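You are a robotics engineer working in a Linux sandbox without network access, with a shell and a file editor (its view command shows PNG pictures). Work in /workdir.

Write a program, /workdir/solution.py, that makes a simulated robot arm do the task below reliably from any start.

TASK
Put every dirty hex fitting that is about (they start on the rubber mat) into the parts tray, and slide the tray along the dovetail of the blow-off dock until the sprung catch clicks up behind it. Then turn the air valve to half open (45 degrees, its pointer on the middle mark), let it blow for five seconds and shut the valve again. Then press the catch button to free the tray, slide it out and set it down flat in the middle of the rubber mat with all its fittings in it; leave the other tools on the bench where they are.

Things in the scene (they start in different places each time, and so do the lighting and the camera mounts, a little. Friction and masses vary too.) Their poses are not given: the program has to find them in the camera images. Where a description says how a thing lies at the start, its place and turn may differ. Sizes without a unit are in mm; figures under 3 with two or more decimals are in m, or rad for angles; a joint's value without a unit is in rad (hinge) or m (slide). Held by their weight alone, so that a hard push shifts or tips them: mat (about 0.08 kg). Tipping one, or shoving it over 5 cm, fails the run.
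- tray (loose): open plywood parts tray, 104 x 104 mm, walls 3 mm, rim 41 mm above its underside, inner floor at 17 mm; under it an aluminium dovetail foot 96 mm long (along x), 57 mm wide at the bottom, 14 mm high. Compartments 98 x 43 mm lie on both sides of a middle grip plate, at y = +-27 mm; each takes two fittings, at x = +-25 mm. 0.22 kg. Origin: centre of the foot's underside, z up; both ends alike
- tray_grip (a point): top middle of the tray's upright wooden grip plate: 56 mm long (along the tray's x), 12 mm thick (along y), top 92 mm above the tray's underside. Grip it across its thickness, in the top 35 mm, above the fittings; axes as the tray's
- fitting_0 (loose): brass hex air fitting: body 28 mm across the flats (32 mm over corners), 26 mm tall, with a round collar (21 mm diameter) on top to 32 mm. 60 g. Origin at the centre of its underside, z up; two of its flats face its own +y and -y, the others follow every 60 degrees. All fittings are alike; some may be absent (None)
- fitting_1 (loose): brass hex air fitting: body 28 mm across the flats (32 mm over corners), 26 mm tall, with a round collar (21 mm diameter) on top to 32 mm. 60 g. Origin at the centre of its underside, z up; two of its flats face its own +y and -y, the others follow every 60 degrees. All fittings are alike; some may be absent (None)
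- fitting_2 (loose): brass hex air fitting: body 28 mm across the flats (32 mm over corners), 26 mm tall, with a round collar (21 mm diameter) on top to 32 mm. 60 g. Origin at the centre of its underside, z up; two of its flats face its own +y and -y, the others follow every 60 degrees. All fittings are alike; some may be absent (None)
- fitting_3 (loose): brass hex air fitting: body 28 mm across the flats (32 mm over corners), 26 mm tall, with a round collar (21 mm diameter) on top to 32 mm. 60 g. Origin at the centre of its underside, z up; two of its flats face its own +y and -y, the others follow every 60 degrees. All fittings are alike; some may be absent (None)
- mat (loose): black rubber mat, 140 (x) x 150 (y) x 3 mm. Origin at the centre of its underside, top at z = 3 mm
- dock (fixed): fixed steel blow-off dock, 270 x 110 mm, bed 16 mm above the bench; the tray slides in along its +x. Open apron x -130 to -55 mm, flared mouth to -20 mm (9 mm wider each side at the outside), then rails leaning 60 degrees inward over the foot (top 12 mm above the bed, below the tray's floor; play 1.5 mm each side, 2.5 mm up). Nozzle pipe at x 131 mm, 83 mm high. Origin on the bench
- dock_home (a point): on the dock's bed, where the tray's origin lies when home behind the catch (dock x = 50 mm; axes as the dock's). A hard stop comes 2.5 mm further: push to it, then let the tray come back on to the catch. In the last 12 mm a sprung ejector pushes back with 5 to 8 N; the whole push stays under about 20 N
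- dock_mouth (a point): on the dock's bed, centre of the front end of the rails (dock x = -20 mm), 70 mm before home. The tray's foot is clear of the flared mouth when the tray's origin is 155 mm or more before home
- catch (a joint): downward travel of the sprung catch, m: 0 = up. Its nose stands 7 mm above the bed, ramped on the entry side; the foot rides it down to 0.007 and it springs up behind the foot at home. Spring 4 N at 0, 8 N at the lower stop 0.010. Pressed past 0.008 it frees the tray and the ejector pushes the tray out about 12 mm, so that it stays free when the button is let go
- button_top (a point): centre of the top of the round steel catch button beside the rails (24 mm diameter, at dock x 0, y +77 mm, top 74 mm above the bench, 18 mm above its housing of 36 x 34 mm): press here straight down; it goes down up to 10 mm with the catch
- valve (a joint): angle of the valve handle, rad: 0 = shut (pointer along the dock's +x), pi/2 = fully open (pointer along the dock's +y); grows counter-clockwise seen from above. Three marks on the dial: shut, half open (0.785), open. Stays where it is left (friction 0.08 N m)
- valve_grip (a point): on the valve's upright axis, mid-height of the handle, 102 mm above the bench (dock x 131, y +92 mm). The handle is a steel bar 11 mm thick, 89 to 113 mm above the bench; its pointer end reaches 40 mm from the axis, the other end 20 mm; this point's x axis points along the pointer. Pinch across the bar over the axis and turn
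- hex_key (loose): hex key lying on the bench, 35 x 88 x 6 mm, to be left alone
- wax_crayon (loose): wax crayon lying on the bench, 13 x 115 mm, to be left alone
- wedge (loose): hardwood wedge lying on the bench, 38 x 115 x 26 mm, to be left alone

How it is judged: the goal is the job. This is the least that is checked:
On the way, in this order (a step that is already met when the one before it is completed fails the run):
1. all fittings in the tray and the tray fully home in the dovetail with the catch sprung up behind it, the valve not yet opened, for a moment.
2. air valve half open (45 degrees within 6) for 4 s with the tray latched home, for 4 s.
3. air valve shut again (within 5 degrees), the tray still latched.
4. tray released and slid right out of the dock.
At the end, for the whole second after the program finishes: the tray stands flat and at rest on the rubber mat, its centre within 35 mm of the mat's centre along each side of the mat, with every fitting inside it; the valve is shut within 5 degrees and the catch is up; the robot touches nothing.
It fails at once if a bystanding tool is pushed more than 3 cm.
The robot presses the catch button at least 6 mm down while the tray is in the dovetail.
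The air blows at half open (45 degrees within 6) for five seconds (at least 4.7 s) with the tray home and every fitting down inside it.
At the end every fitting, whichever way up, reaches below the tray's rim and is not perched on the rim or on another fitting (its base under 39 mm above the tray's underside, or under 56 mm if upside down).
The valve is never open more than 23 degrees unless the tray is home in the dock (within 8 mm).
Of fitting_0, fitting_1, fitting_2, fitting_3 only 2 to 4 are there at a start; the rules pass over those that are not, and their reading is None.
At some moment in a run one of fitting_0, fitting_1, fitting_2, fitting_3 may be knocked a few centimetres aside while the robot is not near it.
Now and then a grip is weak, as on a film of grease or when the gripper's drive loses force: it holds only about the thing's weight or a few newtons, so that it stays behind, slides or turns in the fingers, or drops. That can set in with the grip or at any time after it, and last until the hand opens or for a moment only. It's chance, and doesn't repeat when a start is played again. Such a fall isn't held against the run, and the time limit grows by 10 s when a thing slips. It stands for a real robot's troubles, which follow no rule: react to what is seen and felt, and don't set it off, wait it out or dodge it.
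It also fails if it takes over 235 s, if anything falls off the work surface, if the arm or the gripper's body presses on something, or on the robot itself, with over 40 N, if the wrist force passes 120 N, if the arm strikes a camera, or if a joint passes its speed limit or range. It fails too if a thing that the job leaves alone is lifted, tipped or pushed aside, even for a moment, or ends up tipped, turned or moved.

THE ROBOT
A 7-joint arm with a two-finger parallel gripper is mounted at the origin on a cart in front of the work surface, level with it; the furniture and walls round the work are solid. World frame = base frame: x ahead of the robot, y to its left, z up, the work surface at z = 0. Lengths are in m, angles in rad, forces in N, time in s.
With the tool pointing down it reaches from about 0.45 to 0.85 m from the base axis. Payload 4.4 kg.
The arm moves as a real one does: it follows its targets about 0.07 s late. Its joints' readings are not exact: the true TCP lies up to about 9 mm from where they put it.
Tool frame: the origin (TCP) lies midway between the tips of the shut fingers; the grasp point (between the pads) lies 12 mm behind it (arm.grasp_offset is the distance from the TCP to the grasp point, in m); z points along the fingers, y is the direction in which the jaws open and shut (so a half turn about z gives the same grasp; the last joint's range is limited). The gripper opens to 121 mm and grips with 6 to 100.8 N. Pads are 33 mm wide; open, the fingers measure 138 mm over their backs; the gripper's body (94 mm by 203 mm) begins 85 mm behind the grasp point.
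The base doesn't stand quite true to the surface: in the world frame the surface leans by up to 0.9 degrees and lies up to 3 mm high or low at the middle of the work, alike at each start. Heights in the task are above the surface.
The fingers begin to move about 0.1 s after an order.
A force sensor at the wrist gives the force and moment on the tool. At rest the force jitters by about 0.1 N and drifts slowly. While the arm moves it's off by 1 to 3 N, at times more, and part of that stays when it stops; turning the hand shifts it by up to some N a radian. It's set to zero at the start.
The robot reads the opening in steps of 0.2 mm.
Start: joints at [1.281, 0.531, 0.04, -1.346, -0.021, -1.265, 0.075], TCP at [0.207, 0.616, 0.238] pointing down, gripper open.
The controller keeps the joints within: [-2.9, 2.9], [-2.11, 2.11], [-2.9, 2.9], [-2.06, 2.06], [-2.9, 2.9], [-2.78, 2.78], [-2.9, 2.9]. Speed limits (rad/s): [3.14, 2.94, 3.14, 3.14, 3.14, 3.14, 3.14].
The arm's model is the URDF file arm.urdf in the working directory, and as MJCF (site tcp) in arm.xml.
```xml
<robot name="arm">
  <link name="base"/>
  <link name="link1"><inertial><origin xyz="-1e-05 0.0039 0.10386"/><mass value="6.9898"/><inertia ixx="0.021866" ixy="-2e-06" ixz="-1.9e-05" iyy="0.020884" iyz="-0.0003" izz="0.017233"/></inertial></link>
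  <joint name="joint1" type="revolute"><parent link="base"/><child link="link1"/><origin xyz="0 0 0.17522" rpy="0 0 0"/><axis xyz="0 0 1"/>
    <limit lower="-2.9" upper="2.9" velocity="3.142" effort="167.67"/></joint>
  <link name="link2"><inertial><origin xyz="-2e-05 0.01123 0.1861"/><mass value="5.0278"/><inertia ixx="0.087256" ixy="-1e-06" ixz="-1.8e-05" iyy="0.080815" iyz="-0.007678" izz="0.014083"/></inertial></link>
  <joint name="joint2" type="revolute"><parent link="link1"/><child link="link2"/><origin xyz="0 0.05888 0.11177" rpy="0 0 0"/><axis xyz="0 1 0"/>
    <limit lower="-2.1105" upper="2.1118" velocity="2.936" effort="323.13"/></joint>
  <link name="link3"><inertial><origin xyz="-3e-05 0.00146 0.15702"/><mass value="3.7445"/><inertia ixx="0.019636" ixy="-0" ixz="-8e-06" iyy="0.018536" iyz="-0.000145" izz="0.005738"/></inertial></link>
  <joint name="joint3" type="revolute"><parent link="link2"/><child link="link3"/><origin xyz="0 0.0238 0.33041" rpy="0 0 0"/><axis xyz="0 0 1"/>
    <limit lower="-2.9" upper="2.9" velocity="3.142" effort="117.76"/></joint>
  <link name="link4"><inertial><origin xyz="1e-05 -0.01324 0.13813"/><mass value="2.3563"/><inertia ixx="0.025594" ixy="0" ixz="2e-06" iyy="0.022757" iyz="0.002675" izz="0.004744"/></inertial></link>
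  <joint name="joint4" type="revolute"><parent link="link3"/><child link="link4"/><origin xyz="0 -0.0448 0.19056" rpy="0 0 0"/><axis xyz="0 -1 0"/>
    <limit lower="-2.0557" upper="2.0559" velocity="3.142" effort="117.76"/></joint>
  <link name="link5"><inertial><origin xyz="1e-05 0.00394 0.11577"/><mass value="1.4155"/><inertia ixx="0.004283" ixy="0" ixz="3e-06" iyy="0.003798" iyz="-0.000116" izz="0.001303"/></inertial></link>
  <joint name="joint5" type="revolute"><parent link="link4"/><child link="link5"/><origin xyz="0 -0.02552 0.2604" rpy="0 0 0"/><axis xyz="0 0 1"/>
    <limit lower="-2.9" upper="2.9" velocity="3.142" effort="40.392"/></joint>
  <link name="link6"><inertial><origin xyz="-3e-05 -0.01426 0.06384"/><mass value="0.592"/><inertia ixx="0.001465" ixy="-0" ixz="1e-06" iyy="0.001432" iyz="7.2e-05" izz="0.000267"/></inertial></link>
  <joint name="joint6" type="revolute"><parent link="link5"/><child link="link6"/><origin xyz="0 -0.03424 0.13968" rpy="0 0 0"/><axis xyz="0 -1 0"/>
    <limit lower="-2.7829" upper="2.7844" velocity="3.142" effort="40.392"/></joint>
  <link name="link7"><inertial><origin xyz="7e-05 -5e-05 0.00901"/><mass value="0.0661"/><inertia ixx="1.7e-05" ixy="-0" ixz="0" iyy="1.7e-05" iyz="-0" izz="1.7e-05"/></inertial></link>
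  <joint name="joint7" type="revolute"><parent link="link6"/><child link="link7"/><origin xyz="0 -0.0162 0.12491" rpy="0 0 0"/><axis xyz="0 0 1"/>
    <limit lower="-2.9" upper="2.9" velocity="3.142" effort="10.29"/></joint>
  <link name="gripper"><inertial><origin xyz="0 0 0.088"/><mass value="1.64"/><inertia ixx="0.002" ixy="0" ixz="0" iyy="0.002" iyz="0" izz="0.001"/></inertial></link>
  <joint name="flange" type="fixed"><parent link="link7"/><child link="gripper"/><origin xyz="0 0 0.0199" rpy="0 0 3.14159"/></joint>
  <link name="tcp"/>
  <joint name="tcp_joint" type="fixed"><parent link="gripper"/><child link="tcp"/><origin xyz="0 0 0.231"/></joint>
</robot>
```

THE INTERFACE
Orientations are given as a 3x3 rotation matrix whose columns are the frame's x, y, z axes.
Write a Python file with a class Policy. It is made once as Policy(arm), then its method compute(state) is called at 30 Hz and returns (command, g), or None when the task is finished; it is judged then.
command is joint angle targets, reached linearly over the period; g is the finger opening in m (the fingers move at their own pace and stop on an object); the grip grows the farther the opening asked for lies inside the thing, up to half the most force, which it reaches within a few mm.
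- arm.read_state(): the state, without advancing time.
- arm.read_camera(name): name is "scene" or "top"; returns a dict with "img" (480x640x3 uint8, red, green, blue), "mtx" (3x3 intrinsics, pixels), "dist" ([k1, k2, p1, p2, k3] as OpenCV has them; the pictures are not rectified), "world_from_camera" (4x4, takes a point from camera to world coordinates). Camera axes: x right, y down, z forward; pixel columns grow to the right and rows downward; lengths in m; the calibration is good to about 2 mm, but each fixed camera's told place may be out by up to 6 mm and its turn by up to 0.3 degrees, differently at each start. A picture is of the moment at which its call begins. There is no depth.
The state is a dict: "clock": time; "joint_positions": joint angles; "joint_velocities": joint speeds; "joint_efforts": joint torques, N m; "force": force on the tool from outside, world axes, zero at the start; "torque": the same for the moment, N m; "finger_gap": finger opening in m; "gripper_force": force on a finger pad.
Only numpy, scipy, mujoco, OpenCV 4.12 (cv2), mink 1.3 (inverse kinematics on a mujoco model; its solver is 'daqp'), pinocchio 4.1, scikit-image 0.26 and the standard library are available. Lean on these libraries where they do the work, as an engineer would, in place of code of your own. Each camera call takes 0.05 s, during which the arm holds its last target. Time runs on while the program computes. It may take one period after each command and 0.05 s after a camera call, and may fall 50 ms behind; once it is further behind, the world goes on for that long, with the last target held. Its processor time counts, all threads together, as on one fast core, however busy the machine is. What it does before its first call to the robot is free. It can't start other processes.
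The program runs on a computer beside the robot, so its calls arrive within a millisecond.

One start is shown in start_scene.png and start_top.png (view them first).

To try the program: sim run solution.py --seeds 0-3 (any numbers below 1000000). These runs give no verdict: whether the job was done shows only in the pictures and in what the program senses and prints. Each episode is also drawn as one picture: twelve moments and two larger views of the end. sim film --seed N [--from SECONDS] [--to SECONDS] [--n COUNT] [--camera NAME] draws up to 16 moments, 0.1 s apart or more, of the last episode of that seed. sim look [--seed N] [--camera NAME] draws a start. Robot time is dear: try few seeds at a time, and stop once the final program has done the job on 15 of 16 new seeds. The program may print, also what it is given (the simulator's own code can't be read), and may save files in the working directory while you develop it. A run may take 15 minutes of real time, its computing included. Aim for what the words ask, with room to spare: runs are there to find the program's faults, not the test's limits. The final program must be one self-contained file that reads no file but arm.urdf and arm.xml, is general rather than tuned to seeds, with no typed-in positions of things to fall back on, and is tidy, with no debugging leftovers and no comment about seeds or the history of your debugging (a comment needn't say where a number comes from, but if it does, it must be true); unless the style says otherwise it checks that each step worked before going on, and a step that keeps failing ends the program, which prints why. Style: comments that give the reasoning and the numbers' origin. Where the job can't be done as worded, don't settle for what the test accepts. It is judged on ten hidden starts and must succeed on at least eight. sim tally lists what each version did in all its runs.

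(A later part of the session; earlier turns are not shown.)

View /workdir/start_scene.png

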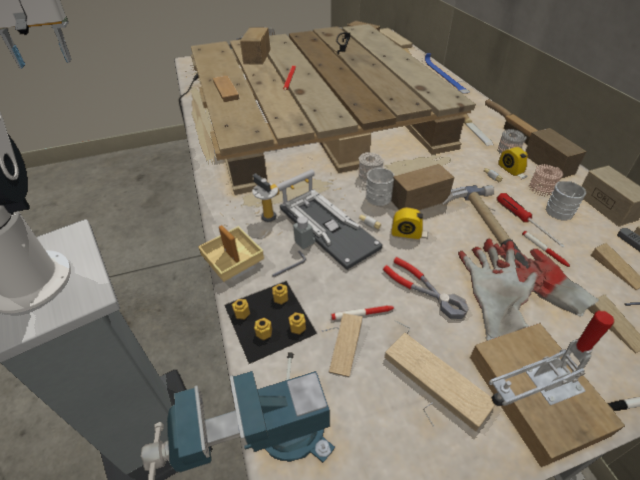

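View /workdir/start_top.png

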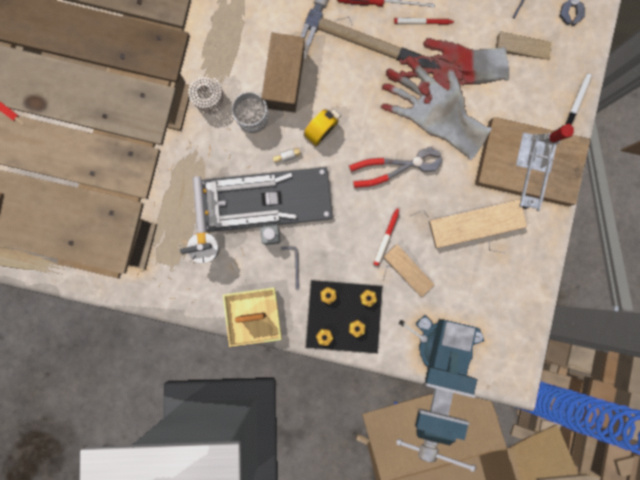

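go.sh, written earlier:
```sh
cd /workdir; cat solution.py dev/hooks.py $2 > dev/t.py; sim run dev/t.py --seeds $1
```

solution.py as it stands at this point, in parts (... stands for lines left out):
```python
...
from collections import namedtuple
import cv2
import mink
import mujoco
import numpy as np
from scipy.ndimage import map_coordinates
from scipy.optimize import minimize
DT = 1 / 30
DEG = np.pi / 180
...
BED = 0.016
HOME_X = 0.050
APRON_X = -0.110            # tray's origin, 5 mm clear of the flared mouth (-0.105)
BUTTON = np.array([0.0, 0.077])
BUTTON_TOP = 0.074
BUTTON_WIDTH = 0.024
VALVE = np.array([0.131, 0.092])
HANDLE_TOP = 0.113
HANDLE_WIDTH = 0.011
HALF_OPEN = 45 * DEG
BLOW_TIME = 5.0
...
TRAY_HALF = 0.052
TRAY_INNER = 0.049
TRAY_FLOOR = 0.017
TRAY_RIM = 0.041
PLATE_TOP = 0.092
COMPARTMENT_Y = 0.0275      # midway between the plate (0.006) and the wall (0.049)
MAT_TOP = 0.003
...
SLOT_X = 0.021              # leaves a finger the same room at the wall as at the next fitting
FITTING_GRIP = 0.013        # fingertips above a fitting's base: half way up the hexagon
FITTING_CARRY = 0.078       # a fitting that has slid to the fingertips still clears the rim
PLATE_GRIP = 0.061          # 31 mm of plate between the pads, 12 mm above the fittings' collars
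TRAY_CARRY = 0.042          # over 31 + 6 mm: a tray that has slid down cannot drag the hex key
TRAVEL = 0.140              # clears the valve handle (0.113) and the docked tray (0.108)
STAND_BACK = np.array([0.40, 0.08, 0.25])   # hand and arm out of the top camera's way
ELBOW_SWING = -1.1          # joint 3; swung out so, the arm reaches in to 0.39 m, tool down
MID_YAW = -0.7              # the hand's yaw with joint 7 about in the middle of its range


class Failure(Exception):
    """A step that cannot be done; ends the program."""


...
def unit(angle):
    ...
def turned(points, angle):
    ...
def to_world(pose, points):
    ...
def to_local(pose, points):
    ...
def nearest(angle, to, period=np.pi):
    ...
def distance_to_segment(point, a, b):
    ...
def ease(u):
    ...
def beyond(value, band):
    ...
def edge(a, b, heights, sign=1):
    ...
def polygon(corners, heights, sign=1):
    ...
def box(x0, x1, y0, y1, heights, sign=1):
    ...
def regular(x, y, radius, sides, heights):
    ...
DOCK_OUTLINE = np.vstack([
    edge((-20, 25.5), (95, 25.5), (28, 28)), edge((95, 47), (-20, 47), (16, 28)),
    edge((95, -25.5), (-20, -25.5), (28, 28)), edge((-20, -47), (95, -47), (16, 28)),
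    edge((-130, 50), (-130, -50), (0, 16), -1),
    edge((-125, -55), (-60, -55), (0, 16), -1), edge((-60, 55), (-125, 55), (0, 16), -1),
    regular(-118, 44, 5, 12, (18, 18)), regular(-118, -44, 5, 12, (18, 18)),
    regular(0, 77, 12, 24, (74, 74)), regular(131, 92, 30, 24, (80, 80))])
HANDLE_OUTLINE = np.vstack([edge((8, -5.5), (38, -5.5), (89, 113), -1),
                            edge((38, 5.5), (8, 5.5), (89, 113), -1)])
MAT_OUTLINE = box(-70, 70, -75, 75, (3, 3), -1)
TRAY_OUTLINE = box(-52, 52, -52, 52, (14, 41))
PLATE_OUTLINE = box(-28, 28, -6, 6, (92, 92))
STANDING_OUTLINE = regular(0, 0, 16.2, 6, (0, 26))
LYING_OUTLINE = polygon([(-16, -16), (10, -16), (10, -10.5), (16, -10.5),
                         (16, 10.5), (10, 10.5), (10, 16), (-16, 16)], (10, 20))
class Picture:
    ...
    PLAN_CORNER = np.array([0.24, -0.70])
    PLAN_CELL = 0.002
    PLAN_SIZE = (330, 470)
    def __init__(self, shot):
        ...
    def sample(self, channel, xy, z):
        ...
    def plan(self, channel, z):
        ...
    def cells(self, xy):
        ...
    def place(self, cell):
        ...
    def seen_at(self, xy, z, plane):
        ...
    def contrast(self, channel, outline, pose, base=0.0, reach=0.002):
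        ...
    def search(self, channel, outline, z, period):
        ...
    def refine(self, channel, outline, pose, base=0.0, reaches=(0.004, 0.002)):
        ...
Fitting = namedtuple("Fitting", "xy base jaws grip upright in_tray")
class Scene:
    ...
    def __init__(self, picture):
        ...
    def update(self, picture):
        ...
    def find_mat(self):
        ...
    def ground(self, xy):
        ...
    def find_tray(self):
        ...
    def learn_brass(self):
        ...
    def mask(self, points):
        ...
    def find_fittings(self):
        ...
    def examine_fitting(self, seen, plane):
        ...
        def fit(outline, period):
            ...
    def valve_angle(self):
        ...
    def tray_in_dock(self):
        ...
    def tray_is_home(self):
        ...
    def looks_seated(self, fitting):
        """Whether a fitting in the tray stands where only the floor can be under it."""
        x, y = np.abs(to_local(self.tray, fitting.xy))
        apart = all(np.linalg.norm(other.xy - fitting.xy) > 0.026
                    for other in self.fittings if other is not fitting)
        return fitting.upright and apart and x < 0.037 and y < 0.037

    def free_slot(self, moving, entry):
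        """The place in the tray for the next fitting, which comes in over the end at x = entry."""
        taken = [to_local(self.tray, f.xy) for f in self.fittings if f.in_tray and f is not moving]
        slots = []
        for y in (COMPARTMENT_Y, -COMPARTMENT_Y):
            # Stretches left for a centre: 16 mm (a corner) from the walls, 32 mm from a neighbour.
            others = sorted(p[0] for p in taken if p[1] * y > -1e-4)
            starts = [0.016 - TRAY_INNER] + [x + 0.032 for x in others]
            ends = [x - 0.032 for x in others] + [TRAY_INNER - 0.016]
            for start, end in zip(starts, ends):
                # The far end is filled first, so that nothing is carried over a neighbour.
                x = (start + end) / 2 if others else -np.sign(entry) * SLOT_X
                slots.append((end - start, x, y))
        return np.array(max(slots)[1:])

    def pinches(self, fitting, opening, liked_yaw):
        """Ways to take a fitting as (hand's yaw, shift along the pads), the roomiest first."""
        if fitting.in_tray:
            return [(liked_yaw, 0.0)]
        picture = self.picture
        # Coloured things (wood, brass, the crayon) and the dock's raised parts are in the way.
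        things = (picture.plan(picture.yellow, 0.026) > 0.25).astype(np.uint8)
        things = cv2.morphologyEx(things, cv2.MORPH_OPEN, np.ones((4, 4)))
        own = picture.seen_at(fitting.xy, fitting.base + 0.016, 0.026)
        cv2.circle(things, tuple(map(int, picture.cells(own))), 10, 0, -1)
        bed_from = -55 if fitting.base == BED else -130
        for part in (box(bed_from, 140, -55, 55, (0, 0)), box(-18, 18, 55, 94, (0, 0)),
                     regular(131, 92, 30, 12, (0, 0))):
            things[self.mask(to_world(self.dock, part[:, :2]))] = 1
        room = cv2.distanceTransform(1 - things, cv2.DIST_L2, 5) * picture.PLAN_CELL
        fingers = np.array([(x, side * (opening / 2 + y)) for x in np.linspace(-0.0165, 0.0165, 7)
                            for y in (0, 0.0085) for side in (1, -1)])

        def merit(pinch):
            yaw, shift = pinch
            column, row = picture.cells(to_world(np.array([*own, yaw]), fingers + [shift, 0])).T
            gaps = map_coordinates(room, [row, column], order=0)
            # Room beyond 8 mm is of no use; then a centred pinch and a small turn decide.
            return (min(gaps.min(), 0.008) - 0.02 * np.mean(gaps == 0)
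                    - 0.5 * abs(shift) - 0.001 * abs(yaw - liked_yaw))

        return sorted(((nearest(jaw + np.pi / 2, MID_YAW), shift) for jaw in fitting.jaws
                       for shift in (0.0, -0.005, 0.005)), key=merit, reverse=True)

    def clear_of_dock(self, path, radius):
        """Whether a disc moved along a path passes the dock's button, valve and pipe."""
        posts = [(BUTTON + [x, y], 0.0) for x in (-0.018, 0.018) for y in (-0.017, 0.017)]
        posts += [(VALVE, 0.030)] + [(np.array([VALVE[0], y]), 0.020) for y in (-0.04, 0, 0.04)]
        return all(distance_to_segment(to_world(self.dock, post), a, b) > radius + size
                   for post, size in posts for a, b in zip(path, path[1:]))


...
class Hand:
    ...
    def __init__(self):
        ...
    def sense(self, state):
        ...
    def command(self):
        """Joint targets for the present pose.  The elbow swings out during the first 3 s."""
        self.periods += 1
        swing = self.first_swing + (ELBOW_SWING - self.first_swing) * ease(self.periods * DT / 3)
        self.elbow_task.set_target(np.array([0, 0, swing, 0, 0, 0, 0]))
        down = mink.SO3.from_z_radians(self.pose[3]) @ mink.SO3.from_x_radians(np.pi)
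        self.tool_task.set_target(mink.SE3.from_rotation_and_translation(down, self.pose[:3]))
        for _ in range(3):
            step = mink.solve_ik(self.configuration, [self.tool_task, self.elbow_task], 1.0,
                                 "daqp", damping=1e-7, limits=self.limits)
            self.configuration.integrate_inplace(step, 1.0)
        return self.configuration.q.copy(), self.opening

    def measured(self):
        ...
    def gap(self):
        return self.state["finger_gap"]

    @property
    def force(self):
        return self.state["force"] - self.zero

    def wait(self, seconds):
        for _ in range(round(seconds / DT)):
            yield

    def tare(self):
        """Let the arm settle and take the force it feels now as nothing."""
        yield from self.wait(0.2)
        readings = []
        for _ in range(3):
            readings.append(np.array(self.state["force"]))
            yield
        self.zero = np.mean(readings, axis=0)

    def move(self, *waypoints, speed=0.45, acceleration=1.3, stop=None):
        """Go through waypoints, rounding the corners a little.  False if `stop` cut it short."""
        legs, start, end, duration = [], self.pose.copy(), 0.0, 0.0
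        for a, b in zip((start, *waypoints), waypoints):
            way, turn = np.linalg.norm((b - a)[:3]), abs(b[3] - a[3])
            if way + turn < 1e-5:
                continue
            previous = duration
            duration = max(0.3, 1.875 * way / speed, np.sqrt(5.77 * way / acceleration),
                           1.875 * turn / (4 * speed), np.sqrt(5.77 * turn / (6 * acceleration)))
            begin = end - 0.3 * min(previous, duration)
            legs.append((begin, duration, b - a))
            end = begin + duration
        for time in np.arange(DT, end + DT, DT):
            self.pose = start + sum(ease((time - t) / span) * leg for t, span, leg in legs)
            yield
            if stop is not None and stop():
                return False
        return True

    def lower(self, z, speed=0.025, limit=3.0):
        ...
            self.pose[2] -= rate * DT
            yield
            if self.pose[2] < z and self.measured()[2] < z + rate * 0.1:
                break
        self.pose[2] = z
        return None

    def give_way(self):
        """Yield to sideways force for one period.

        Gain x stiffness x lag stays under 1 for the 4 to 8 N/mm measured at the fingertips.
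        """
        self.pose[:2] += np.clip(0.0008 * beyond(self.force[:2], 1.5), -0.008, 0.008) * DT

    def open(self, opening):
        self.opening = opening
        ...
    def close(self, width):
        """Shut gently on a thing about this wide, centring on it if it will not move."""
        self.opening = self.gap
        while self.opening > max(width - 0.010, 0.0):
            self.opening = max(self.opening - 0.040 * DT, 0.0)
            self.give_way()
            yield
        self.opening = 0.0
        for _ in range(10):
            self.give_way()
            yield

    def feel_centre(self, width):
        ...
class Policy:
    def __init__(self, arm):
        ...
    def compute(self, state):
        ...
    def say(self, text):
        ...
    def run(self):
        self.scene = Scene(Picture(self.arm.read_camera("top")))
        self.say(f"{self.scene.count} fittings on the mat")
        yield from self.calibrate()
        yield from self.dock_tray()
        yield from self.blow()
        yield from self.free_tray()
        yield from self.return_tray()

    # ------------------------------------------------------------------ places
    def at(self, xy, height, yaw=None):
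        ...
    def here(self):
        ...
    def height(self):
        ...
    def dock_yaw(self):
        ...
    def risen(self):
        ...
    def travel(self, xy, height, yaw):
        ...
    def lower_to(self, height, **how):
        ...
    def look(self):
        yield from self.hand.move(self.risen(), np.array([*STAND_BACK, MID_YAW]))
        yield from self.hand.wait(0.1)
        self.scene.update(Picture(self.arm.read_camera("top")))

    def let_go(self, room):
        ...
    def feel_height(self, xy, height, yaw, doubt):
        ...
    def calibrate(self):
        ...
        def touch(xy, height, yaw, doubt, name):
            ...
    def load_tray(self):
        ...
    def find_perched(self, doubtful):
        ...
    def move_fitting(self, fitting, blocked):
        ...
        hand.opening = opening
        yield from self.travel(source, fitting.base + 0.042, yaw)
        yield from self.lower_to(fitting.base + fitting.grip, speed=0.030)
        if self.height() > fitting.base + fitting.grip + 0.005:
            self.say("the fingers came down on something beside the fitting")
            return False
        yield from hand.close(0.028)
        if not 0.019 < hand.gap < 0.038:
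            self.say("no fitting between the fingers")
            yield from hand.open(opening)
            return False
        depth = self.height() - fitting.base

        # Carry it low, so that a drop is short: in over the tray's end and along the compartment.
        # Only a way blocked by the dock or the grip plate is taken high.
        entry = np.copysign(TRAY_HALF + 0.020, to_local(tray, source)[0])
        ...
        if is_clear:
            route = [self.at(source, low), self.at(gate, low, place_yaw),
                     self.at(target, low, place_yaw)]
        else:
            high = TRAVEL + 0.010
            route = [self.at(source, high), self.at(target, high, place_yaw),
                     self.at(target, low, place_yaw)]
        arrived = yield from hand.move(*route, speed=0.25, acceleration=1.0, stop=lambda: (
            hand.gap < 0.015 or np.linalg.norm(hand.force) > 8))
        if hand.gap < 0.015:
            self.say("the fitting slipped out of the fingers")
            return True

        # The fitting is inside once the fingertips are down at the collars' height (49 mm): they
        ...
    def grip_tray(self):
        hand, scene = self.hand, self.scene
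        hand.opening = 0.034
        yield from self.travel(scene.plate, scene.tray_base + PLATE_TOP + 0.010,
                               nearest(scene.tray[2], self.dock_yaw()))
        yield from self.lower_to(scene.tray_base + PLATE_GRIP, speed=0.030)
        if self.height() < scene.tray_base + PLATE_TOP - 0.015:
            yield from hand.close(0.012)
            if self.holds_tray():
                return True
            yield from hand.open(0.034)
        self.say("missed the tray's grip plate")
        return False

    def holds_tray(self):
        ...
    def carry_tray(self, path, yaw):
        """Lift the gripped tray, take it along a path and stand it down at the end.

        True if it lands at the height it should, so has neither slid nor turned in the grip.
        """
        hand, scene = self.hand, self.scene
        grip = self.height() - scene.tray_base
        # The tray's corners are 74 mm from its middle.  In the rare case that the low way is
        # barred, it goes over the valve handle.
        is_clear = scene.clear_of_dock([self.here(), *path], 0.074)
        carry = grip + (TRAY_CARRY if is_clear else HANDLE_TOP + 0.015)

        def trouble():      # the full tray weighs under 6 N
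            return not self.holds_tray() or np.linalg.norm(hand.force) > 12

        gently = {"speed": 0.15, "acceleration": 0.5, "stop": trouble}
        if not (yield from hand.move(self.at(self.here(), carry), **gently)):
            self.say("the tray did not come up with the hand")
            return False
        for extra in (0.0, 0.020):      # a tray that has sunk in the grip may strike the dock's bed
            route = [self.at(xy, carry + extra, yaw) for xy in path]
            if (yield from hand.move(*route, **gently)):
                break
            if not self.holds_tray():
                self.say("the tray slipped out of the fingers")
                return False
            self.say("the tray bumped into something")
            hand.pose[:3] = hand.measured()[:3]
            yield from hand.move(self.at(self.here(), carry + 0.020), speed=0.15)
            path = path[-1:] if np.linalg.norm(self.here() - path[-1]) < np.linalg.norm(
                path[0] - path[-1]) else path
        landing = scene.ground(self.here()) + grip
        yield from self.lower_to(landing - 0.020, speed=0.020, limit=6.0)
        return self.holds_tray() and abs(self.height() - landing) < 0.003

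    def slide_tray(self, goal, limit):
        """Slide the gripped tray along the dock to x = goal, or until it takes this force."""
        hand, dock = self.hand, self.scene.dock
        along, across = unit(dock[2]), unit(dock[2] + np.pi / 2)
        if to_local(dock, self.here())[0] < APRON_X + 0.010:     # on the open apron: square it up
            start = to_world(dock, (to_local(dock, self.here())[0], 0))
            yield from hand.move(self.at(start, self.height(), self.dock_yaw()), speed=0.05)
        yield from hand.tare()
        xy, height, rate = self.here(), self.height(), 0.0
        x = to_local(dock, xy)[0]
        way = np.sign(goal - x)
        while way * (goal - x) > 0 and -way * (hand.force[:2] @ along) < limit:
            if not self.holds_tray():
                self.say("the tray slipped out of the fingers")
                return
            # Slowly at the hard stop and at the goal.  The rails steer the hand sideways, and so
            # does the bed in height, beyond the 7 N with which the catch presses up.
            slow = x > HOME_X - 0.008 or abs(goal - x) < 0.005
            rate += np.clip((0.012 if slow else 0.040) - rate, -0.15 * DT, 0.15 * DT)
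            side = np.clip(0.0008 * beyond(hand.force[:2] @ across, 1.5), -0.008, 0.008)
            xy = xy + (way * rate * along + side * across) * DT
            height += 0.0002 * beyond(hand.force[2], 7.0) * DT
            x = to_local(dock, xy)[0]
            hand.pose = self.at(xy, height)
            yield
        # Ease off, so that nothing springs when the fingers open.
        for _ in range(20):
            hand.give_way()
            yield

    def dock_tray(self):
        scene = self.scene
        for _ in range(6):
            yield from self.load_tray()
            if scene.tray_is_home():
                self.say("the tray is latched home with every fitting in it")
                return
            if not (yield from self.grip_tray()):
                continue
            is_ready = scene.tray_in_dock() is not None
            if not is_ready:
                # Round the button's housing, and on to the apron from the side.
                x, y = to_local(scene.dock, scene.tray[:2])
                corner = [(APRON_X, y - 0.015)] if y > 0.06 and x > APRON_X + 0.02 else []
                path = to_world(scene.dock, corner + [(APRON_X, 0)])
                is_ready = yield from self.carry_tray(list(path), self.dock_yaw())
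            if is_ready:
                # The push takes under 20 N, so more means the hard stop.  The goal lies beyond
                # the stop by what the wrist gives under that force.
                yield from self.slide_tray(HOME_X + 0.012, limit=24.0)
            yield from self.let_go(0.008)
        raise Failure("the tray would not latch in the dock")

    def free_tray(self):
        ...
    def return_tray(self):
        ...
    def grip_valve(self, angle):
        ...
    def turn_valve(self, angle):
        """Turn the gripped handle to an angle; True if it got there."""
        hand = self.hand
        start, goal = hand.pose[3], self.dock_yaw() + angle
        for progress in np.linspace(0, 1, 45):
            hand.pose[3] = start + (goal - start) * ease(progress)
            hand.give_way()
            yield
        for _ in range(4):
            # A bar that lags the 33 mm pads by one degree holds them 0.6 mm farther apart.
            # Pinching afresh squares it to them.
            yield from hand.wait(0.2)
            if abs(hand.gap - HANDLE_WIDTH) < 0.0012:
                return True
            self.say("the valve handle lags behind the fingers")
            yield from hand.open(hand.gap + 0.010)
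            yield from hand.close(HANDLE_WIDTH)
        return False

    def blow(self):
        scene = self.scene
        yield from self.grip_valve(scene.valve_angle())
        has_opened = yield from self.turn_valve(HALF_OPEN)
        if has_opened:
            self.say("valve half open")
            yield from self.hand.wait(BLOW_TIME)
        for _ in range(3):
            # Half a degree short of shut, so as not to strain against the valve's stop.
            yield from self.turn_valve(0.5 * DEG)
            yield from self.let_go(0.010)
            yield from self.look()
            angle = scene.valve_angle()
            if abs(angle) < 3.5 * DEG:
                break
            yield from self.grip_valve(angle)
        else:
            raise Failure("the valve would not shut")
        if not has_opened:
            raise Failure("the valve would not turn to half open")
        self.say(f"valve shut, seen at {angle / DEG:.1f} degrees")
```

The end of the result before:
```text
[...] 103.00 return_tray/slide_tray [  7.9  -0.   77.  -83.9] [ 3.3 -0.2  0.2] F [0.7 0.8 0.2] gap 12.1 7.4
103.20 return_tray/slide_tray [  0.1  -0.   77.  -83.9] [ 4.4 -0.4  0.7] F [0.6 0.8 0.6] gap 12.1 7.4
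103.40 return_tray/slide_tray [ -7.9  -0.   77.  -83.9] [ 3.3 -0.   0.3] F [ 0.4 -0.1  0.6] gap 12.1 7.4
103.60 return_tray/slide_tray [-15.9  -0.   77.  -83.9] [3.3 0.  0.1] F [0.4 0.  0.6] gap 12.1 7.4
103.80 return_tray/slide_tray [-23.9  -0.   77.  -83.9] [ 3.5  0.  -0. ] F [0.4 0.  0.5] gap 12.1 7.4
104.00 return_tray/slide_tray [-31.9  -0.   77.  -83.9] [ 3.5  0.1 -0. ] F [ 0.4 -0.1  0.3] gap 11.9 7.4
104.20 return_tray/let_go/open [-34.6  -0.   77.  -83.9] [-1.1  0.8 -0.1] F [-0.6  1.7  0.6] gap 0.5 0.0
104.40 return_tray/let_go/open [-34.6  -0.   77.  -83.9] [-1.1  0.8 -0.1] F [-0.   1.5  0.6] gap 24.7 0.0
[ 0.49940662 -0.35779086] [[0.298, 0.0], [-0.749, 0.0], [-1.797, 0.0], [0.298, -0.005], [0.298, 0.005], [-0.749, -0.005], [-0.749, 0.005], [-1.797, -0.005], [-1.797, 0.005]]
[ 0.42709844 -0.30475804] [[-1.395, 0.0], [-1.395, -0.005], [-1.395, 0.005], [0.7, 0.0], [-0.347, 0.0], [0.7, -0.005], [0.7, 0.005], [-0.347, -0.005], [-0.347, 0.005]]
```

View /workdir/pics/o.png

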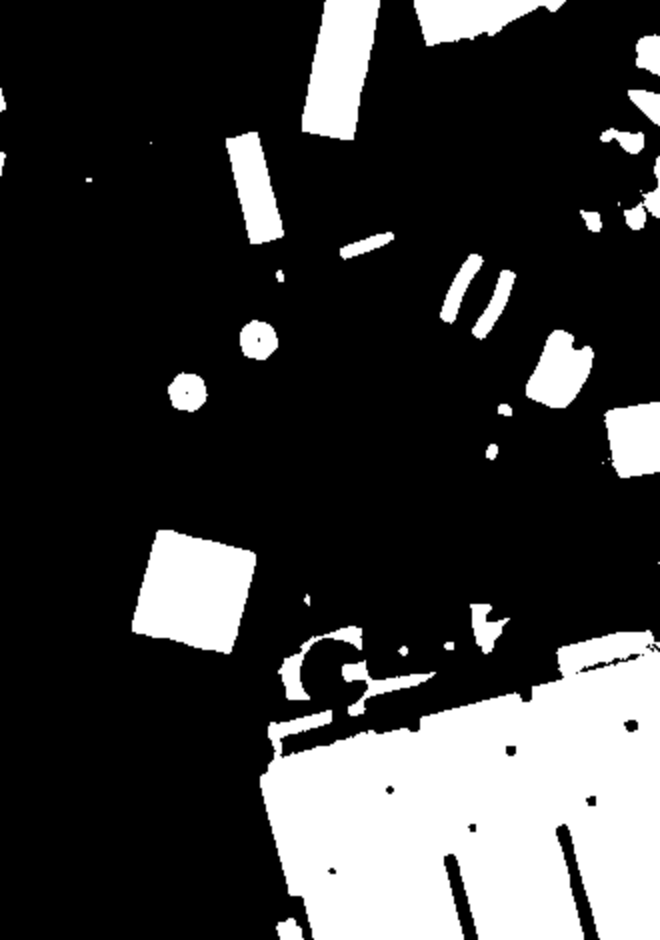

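```bash
cd /workdir; python3 - <<'E'
s=open('solution.py').read()
def rep(a,b):
    global s
    assert s.count(a)==1,(s.count(a),a); s=s.replace(a,b)
rep('''        things = cv2.morphologyEx(things, cv2.MORPH_OPEN, np.ones((4, 4)))
        own = picture.seen_at(fitting.xy, fitting.base + 0.016, 0.026)
        cv2.circle(things, tuple(map(int, picture.cells(own))), 10, 0, -1)
''','''        own = picture.seen_at(fitting.xy, fitting.base + 0.016, 0.026)
        cv2.circle(things, tuple(map(int, picture.cells(own))), 11, 0, -1)
        things = cv2.morphologyEx(things, cv2.MORPH_OPEN, np.ones((5, 5)))      # drops sawdust
''')
rep('''        return sorted(((nearest(jaw + np.pi / 2, MID_YAW), shift) for jaw in fitting.jaws
''','''        middle = np.clip(liked_yaw, MID_YAW - 0.4, MID_YAW + 0.4)      # keeps joint 7 in range
        return sorted(((nearest(jaw + np.pi / 2, middle), shift) for jaw in fitting.jaws
''')
rep('''        return fitting.upright and apart and x < 0.037 and y < 0.037''','''        # Against a wall its middle is 35 mm out; to balance on the rim it would be over 42 mm.
        return fitting.upright and apart and max(x, y) < 0.040''')
rep('''                slots.append((end - start, x, y))
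        return np.array(max(slots)[1:])''','''                slots.append((end - start, x, y))
        return np.array(max(slots, key=lambda slot: round(slot[0], 2))[1:])''')
rep("for y in (COMPARTMENT_Y, -COMPARTMENT_Y):","for y in (-COMPARTMENT_Y, COMPARTMENT_Y):       # the side away from the bench's edge first")
rep('''        """Whether a disc moved along a path passes the dock's button, valve and pipe."""''','''        """Whether a disc on a path passes the dock's button, valve and pipe (or leaves them)."""''')
rep('''        return all(distance_to_segment(to_world(self.dock, post), a, b) > radius + size
                   for post, size in posts for a, b in zip(path, path[1:]))''','''        path = to_local(self.dock, path)
        return all(distance_to_segment(post, a, b)
                   > min(radius + size, np.linalg.norm(post - path[0]) - 0.003)
                   for post, size in posts for a, b in zip(path, path[1:]))''')
rep('''        for _ in range(3):
            step = mink.solve_ik(self.configuration, [self.tool_task, self.elbow_task], 1.0,
                                 "daqp", damping=1e-7, limits=self.limits)
            self.configuration.integrate_inplace(step, 1.0)
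''','''        before = self.configuration.q.copy()
        for _ in range(3):
            step = mink.solve_ik(self.configuration, [self.tool_task, self.elbow_task], 1.0,
                                 "daqp", damping=1e-7, limits=self.limits)
            self.configuration.integrate_inplace(step, 1.0)
        step = self.configuration.q - before
        self.configuration.update(before + step / max(1.0, np.abs(step).max() / (JOINT_SPEED * DT)))
''')
rep('''MID_YAW = -0.7 ''','''JOINT_SPEED = 2.3           # cap on all joints; the lowest limit is 2.94
MID_YAW = -0.7 ''')
rep('''    def move(self, *waypoints, speed=0.45, acceleration=1.3, stop=None):''','''    def move(self, *waypoints, speed=0.45, acceleration=1.3, spin=2.0, stop=None):''')
rep('''            way, turn = np.linalg.norm((b - a)[:3]), abs(b[3] - a[3])
''','''            # Joint 7 has to make the hand's turn and to undo the arm's swing about its base.
            swing = np.arctan2(b[1], b[0]) - np.arctan2(a[1], a[0])
            way, turn = np.linalg.norm((b - a)[:3]), abs(b[3] - a[3] - swing)
''')
rep("1.875 * turn / (4 * speed), np.sqrt(5.77 * turn / (6 * acceleration)))","1.875 * turn / spin, np.sqrt(5.77 * turn / (4 * spin)))")
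rep('''        """Yield to sideways force for one period.

        Gain x stiffness x lag stays under 1 for the 4 to 8 N/mm measured at the fingertips.
        """
        self.pose[:2] += np.clip(0.0008 * beyond(self.force[:2], 1.5), -0.008, 0.008) * DT
''','''        """Yield to the force on the fingers for one period."""
        self.pose[:3] += np.clip(GIVE * beyond(self.force, 1.5), -0.008, 0.008) * DT
''')
rep('''JOINT_SPEED = 2.3 ''','''# How fast the hand yields along x, y and z, in m/s per N.  Gain x stiffness x lag stays well under
# 1 for the stiffness measured at the fingertips: about 4 N/mm sideways and 15 N/mm upward.
GIVE = np.array([0.0008, 0.0008, 0.0002])
JOINT_SPEED = 2.3 ''')
rep("side = np.clip(0.0008 * beyond(","side = np.clip(GIVE[1] * beyond(")
rep("height += 0.0002 * beyond(","height += GIVE[2] * beyond(")
rep('''    def wait(self, seconds):
''','''    @property
    def is_firm(self):
        """Whether the drive squeezes as it should: 50 N when asked to shut on something."""
        return self.state["gripper_force"] > 25

    def wait(self, seconds):
''')
rep('''        self.opening = self.gap
        while self.opening > max(width - 0.010, 0.0):
            self.opening = max(self.opening - 0.040 * DT, 0.0)
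            self.give_way()
            yield
        self.opening = 0.0
        for _ in range(10):
            self.give_way()
            yield
''','''        self.opening = self.gap
        while self.opening > max(width - 0.010, 0.0):
            self.opening = max(self.opening - 0.040 * DT, 0.0)
            yield from self.comply(DT)
        self.opening = 0.0
        yield from self.comply(0.3)
''')
rep('''    def give_way(self):
        """Yield to the force on the fingers for one period."""
        self.pose[:3] += np.clip(GIVE * beyond(self.force, 1.5), -0.008, 0.008) * DT
''','''    def comply(self, seconds):
        """Give way to the force on the fingers."""
        for _ in range(round(seconds / DT)):
            self.pose[:3] += np.clip(GIVE * beyond(self.force, 1.5), -0.008, 0.008) * DT
            yield
''')
rep('''        for _ in range(20):
            hand.give_way()
            yield
''','''        yield from hand.comply(0.6)
''')
rep('''            hand.give_way()
            yield
        for _ in range(4):''','''            yield from hand.comply(DT)
        for _ in range(4):''')
rep('''            yield from hand.wait(0.2)
            if abs(hand.gap - HANDLE_WIDTH)''','''            yield from hand.comply(0.2)
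            if abs(hand.gap - HANDLE_WIDTH)''')
rep("yield from self.hand.wait(BLOW_TIME)","yield from self.hand.comply(BLOW_TIME)")
rep('''            # Half a degree short of shut, so as not to strain against the valve's stop.
            yield from self.turn_valve(0.5 * DEG)''','''            yield from self.turn_valve(0.0)''')
rep('''        if not 0.019 < hand.gap < 0.038:
            self.say("no fitting between the fingers")
''','''        if not (0.019 < hand.gap < 0.038 and hand.is_firm):
            self.say("no firm hold of the fitting")
''')
rep('''            if self.holds_tray():
                return True
            yield from hand.open(0.034)
        self.say("missed the tray's grip plate")''','''            if self.holds_tray() and hand.is_firm:
                return True
            yield from hand.open(0.034)
        self.say("no firm hold of the tray's grip plate")''')
rep('''            if not self.holds_tray():
                self.say("the tray slipped out of the fingers")
                return
            # Slowly''','''            if not (self.holds_tray() and hand.is_firm):
                self.say("the grip on the tray gave way")
                return
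            # Slowly''')
a=s.index('        gently = {"speed"'); b=s.index('        landing = scene.ground')
s=s[:a]+'''        gently = {"speed": 0.15, "acceleration": 0.5, "spin": 0.8, "stop": trouble}
        if not (yield from hand.move(self.at(self.here(), carry), **gently)):
            self.say("the tray did not come up with the hand")
            return False
        ahead, bumps = list(path), 0
        while ahead and bumps < 3:
            if (yield from hand.move(self.at(ahead[0], carry, yaw), **gently)):
                ahead.pop(0)
            elif self.holds_tray():     # it has sunk in the grip and met the dock's bed
                self.say("the tray bumped into something")
                carry, bumps = carry + 0.015, bumps + 1
                hand.pose[:3] = hand.measured()[:3]
                yield from hand.move(self.at(self.here(), carry), speed=0.15)
            else:
                self.say("the tray slipped out of the fingers")
                return False
'''+s[b:]
rep("return self.holds_tray() and abs(self.height() - landing) < 0.003","return not ahead and self.holds_tray() and abs(self.height() - landing) < 0.003")
rep("corner = [(APRON_X, y - 0.015)] if","corner = [(APRON_X, min(y, 0.19))] if")
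rep("self.carry_tray(list(path), self.dock_yaw())","self.carry_tray(path, self.dock_yaw())")
rep('''                # the stop by what the wrist gives under that force.
                yield from self.slide_tray(HOME_X + 0.012, limit=24.0)''','''                # the stop by more than the arm gives under that force (measured: 0.4 mm/N).
                yield from self.slide_tray(HOME_X + 0.018, limit=24.0)''')
rep("yield from self.hand.move(self.risen(), np.array([*STAND_BACK, MID_YAW]))","yield from self.hand.move(self.risen(), np.array([*STAND_BACK, self.hand.pose[3]]))")
rep('''        yield from self.return_tray()
''','''        yield from self.return_tray()
        yield from self.hand.move(self.risen())
''')
rep("speed=0.25, acceleration=1.0, stop=lambda: (","speed=0.25, acceleration=1.0, spin=1.5, stop=lambda: (")
open('solution.py','w').write(s)
E
bash dev/go.sh 5-8
```

```text
seed 5: ran (116.57 s, 2.03 s of it while the program computed)
  peaks (forces smoothed over 0.04 s; joint_speed as a share of its limit): {'wrist_N': 26.0, 'joint_speed': 0.69}
  printed:
       0.0 s  2 fittings on the mat
      23.0 s  camera offset [5.2 2.3] mm
      24.4 s    look: tray in dock frame [ 27.2 242.7] yaw -11.2  fittings [([-177.4, -87.7], 'U'), ([-192.9, -18.8], 'U')]
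      33.2 s  fitting let go -1 mm above the tray's floor
      35.5 s    look: tray in dock frame [ 26.9 242.7] yaw -11.6  fittings [([-176.4, -88.6], 'U'), ([20.3, -24.8], 'U')]
      44.5 s  fitting let go -1 mm above the tray's floor
      46.8 s    look: tray in dock frame [ 26.9 242.7] yaw -11.7  fittings [([20.6, 25.6], 'U'), ([20.3, -24.8], 'U')]
      67.3 s    look: tray in dock frame [49.2 -0.3] yaw -0.1  fittings [([-5.9, 21.3], 'U'), ([22.2, -23.5], 'U')]
      67.3 s  the tray is latched home with every fitting in it
      73.1 s  valve half open
      82.0 s    look: tray in dock frame [49.3 -0.3] yaw -0.1  fittings [([-5.9, 21.1], 'U'), ([22.1, -23.1], 'U')]
      82.0 s  valve shut, seen at 0.0 degrees
      88.5 s    look: tray in dock frame [ 1.1 -0.6] yaw 0.4  fittings [([16.2, 20.7], 'U'), ([25.6, -25.2], 'U')]
      88.5 s  button pressed 11 mm; the tray is free
     100.3 s    look: tray in dock frame [-1.105e+02 -1.000e-01] yaw -0.1  fittings [([14.7, 21.4], 'U'), ([23.8, -24.5], 'U')]
     114.9 s    look: tray in dock frame [-204.2  234.7] yaw -3.5  fittings [([12.9, 24.6], 'U'), ([21.8, -22.6], 'U')]
     114.9 s  the tray stands in the middle of the mat with every fitting in it
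     114.9 s  done
    log 0.442-0.288 bench [ 0.0086 -0.0168 -0.0072]
seed 6: ran (115.55 s, 1.38 s of it while the program computed)
  peaks (forces smoothed over 0.04 s; joint_speed as a share of its limit): {'wrist_N': 30.5, 'joint_speed': 0.68}
  printed:
       0.0 s  3 fittings on the mat
      23.0 s  camera offset [4.  3.7] mm
      24.4 s    look: tray in dock frame [ 83.4 190.1] yaw 21.3  fittings [([-211.3, 11.6], 'U'), ([-289.8, 44.2], 'U'), ([-152.9, 28.9], 'U')]
      32.8 s  fitting let go -1 mm above the tray's floor
      35.0 s    look: tray in dock frame [ 83.2 190. ] yaw 21.2  fittings [([-210.7, 10.9], 'U'), ([18.6, -27.4], 'U'), ([-289.7, 43.3], 'U')]
      44.0 s  fitting let go -1 mm above the tray's floor
      46.2 s    look: tray in dock frame [ 83.1 190. ] yaw 21.2  fittings [([20.4, 27.6], 'U'), ([19.0, -27.4], 'U'), ([-289.6, 43.4], 'U')]
      56.0 s  fitting let go -1 mm above the tray's floor
      58.3 s    look: tray in dock frame [ 82.8 190.1] yaw 21.0  fittings [([20.1, 27.7], 'U'), ([19.3, -27.5], 'U'), ([-24.4, -27.5], 'U')]
      79.4 s    look: tray in dock frame [50.   0.4] yaw 0.2  fittings [([21.8, 27.8], 'U'), ([-21.5, -28.0], 'U'), ([21.0, -27.7], 'U')]
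      79.4 s  the tray is latched home with every fitting in it
      85.2 s  valve half open
      94.2 s    look: tray in dock frame [50.   0.3] yaw 0.2  fittings [([21.7, 27.8], 'U'), ([-21.6, -27.8], 'U'), ([20.8, -27.6], 'U')]
     102.2 s    look: tray in dock frame [50.   0.3] yaw 0.2  fittings [([21.8, 27.6], 'U'), ([-21.5, -27.9], 'U'), ([21.2, -27.4], 'U')]
     110.2 s    look: tray in dock frame [50.   0.4] yaw 0.2  fittings [([21.8, 27.5], 'U'), ([-21.6, -27.7], 'U'), ([21.1, -27.2], 'U')]
     114.2 s  stopped: the valve would not shut
    log 0.449-0.307 bench [ 0.0083 -0.0177 -0.0072]
seed 7: ran (116.36 s, 1.49 s of it while the program computed)
  peaks (forces smoothed over 0.04 s; joint_speed as a share of its limit): {'wrist_N': 29.81, 'joint_speed': 0.68}
  printed:
       0.0 s  3 fittings on the mat
      22.9 s  camera offset [2.8 1.6] mm
      24.4 s    look: tray in dock frame [-23.2 229.5] yaw -8.0  fittings [([-185.1, -40.7], 'U'), ([-271.7, -76.9], 'U'), ([-250.2, -16.0], 'U')]
      33.3 s  fitting let go -1 mm above the tray's floor
      35.7 s    look: tray in dock frame [-23.3 229.5] yaw -7.9  fittings [([-250.5, -14.3], 'U'), ([-309.9, -26.8], 'U'), ([20.1, -25.1], 'U')]
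      45.4 s  fitting let go -1 mm above the tray's floor
      47.7 s    look: tray in dock frame [-23.4 229.4] yaw -7.9  fittings [([-309.9, -26.5], 'U'), ([20.0, -25.0], 'U'), ([20.4, 26.3], 'U')]
      58.0 s  fitting let go -4 mm above the tray's floor
      60.5 s    look: tray in dock frame [-23.6 229.4] yaw -8.1  fittings [([20.3, 26.5], 'U'), ([20.4, -24.7], 'U'), ([-22.8, -29.9], 'U')]
      80.3 s    look: tray in dock frame [49.4  0.4] yaw -0.1  fittings [([21.8, 25.7], 'U'), ([-20.1, -31.0], 'U'), ([22.2, -24.6], 'U')]
      80.3 s  the tray is latched home with every fitting in it
      86.1 s  valve half open
      95.0 s    look: tray in dock frame [49.5  0.4] yaw -0.0  fittings [([21.8, 25.6], 'U'), ([-20.0, -30.7], 'U'), ([22.1, -24.1], 'U')]
     103.0 s    look: tray in dock frame [49.4  0.4] yaw -0.1  fittings [([21.8, 25.7], 'U'), ([-19.9, -30.7], 'U'), ([22.1, -24.2], 'U')]
     111.0 s    look: tray in dock frame [49.4  0.4] yaw -0.1  fittings [([21.8, 26.0], 'U'), ([-19.9, -30.7], 'U'), ([22.1, -24.2], 'U')]
     115.1 s  stopped: the valve would not shut
    log 0.466-0.278 bench [ 0.0085 -0.0169 -0.0071]
seed 8: ran (130.3 s, 1.7 s of it while the program computed)
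  peaks (forces smoothed over 0.04 s; joint_speed as a share of its limit): {'wrist_N': 28.07, 'joint_speed': 0.69}
  printed:
       0.0 s  3 fittings on the mat
      22.3 s  camera offset [4.8 3.7] mm
      23.6 s    look: tray in dock frame [118.4 193.9] yaw -16.9  fittings [([-382.6, -61.4], 'U'), ([-298.3, -71.6], 'U'), ([-279.7, -120.8], 'U')]
      33.0 s  fitting let go 10 mm above the tray's floor
      35.1 s    look: tray in dock frame [118.5 194. ] yaw -16.7  fittings [([-382.3, -60.8], 'U'), ([-298.4, -71.4], 'U'), ([19.1, -32.4], 'U')]
      45.0 s  fitting let go -0 mm above the tray's floor
      47.1 s    look: tray in dock frame [118.2 194. ] yaw -16.8  fittings [([-382.2, -61.4], 'U'), ([20.0, 28.4], 'U'), ([18.7, -32.1], 'U')]
      57.7 s  fitting let go -1 mm above the tray's floor
      59.9 s    look: tray in dock frame [118.1 194. ] yaw -16.9  fittings [([19.7, 28.3], 'U'), ([19.0, -32.5], 'U'), ([-24.1, -30.9], 'U')]
      81.4 s    look: tray in dock frame [49.2 -0. ] yaw 0.1  fittings [([-23.4, -32.6], 'U'), ([21.3, -33.3], 'U'), ([22.1, 27.2], 'U')]
      81.4 s  the tray is latched home with every fitting in it
      87.1 s  valve half open
      96.0 s    look: tray in dock frame [49.2 -0.1] yaw 0.1  fittings [([21.2, -33.3], 'U'), ([-23.4, -32.5], 'U'), ([22.4, 27.1], 'U')]
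      96.0 s  valve shut, seen at 0.5 degrees
     102.4 s    look: tray in dock frame [ 8.5 -0.6] yaw -0.1  fittings [([31.1, -33.4], 'U'), ([-3.8, -33.1], 'U'), ([21.2, 26.8], 'U')]
     102.4 s  button pressed 11 mm; the tray is free
     114.3 s    look: tray in dock frame [-110.9    0.4] yaw -0.2  fittings [([28.8, -33.8], 'U'), ([-5.6, -32.8], 'U'), ([18.8, 27.0], 'U')]
     128.7 s    look: tray in dock frame [-222.9  199.8] yaw -5.4  fittings [([27.1, -29.3], 'U'), ([-7.4, -28.6], 'U'), ([17.8, 29.4], 'U')]
     128.7 s  the tray stands in the middle of the mat with every fitting in it
     128.7 s  done
    log 0.440-0.282 bench [ 0.0081 -0.0174 -0.007 ]
seed 5 drawn, picture: /workdir/pics/film_20_5.png
seed 6 drawn, picture: /workdir/pics/film_20_6.png
seed 7 drawn, picture: /workdir/pics/film_20_7.png
seed 8 drawn, picture: /workdir/pics/film_20_8.png
4 run
```

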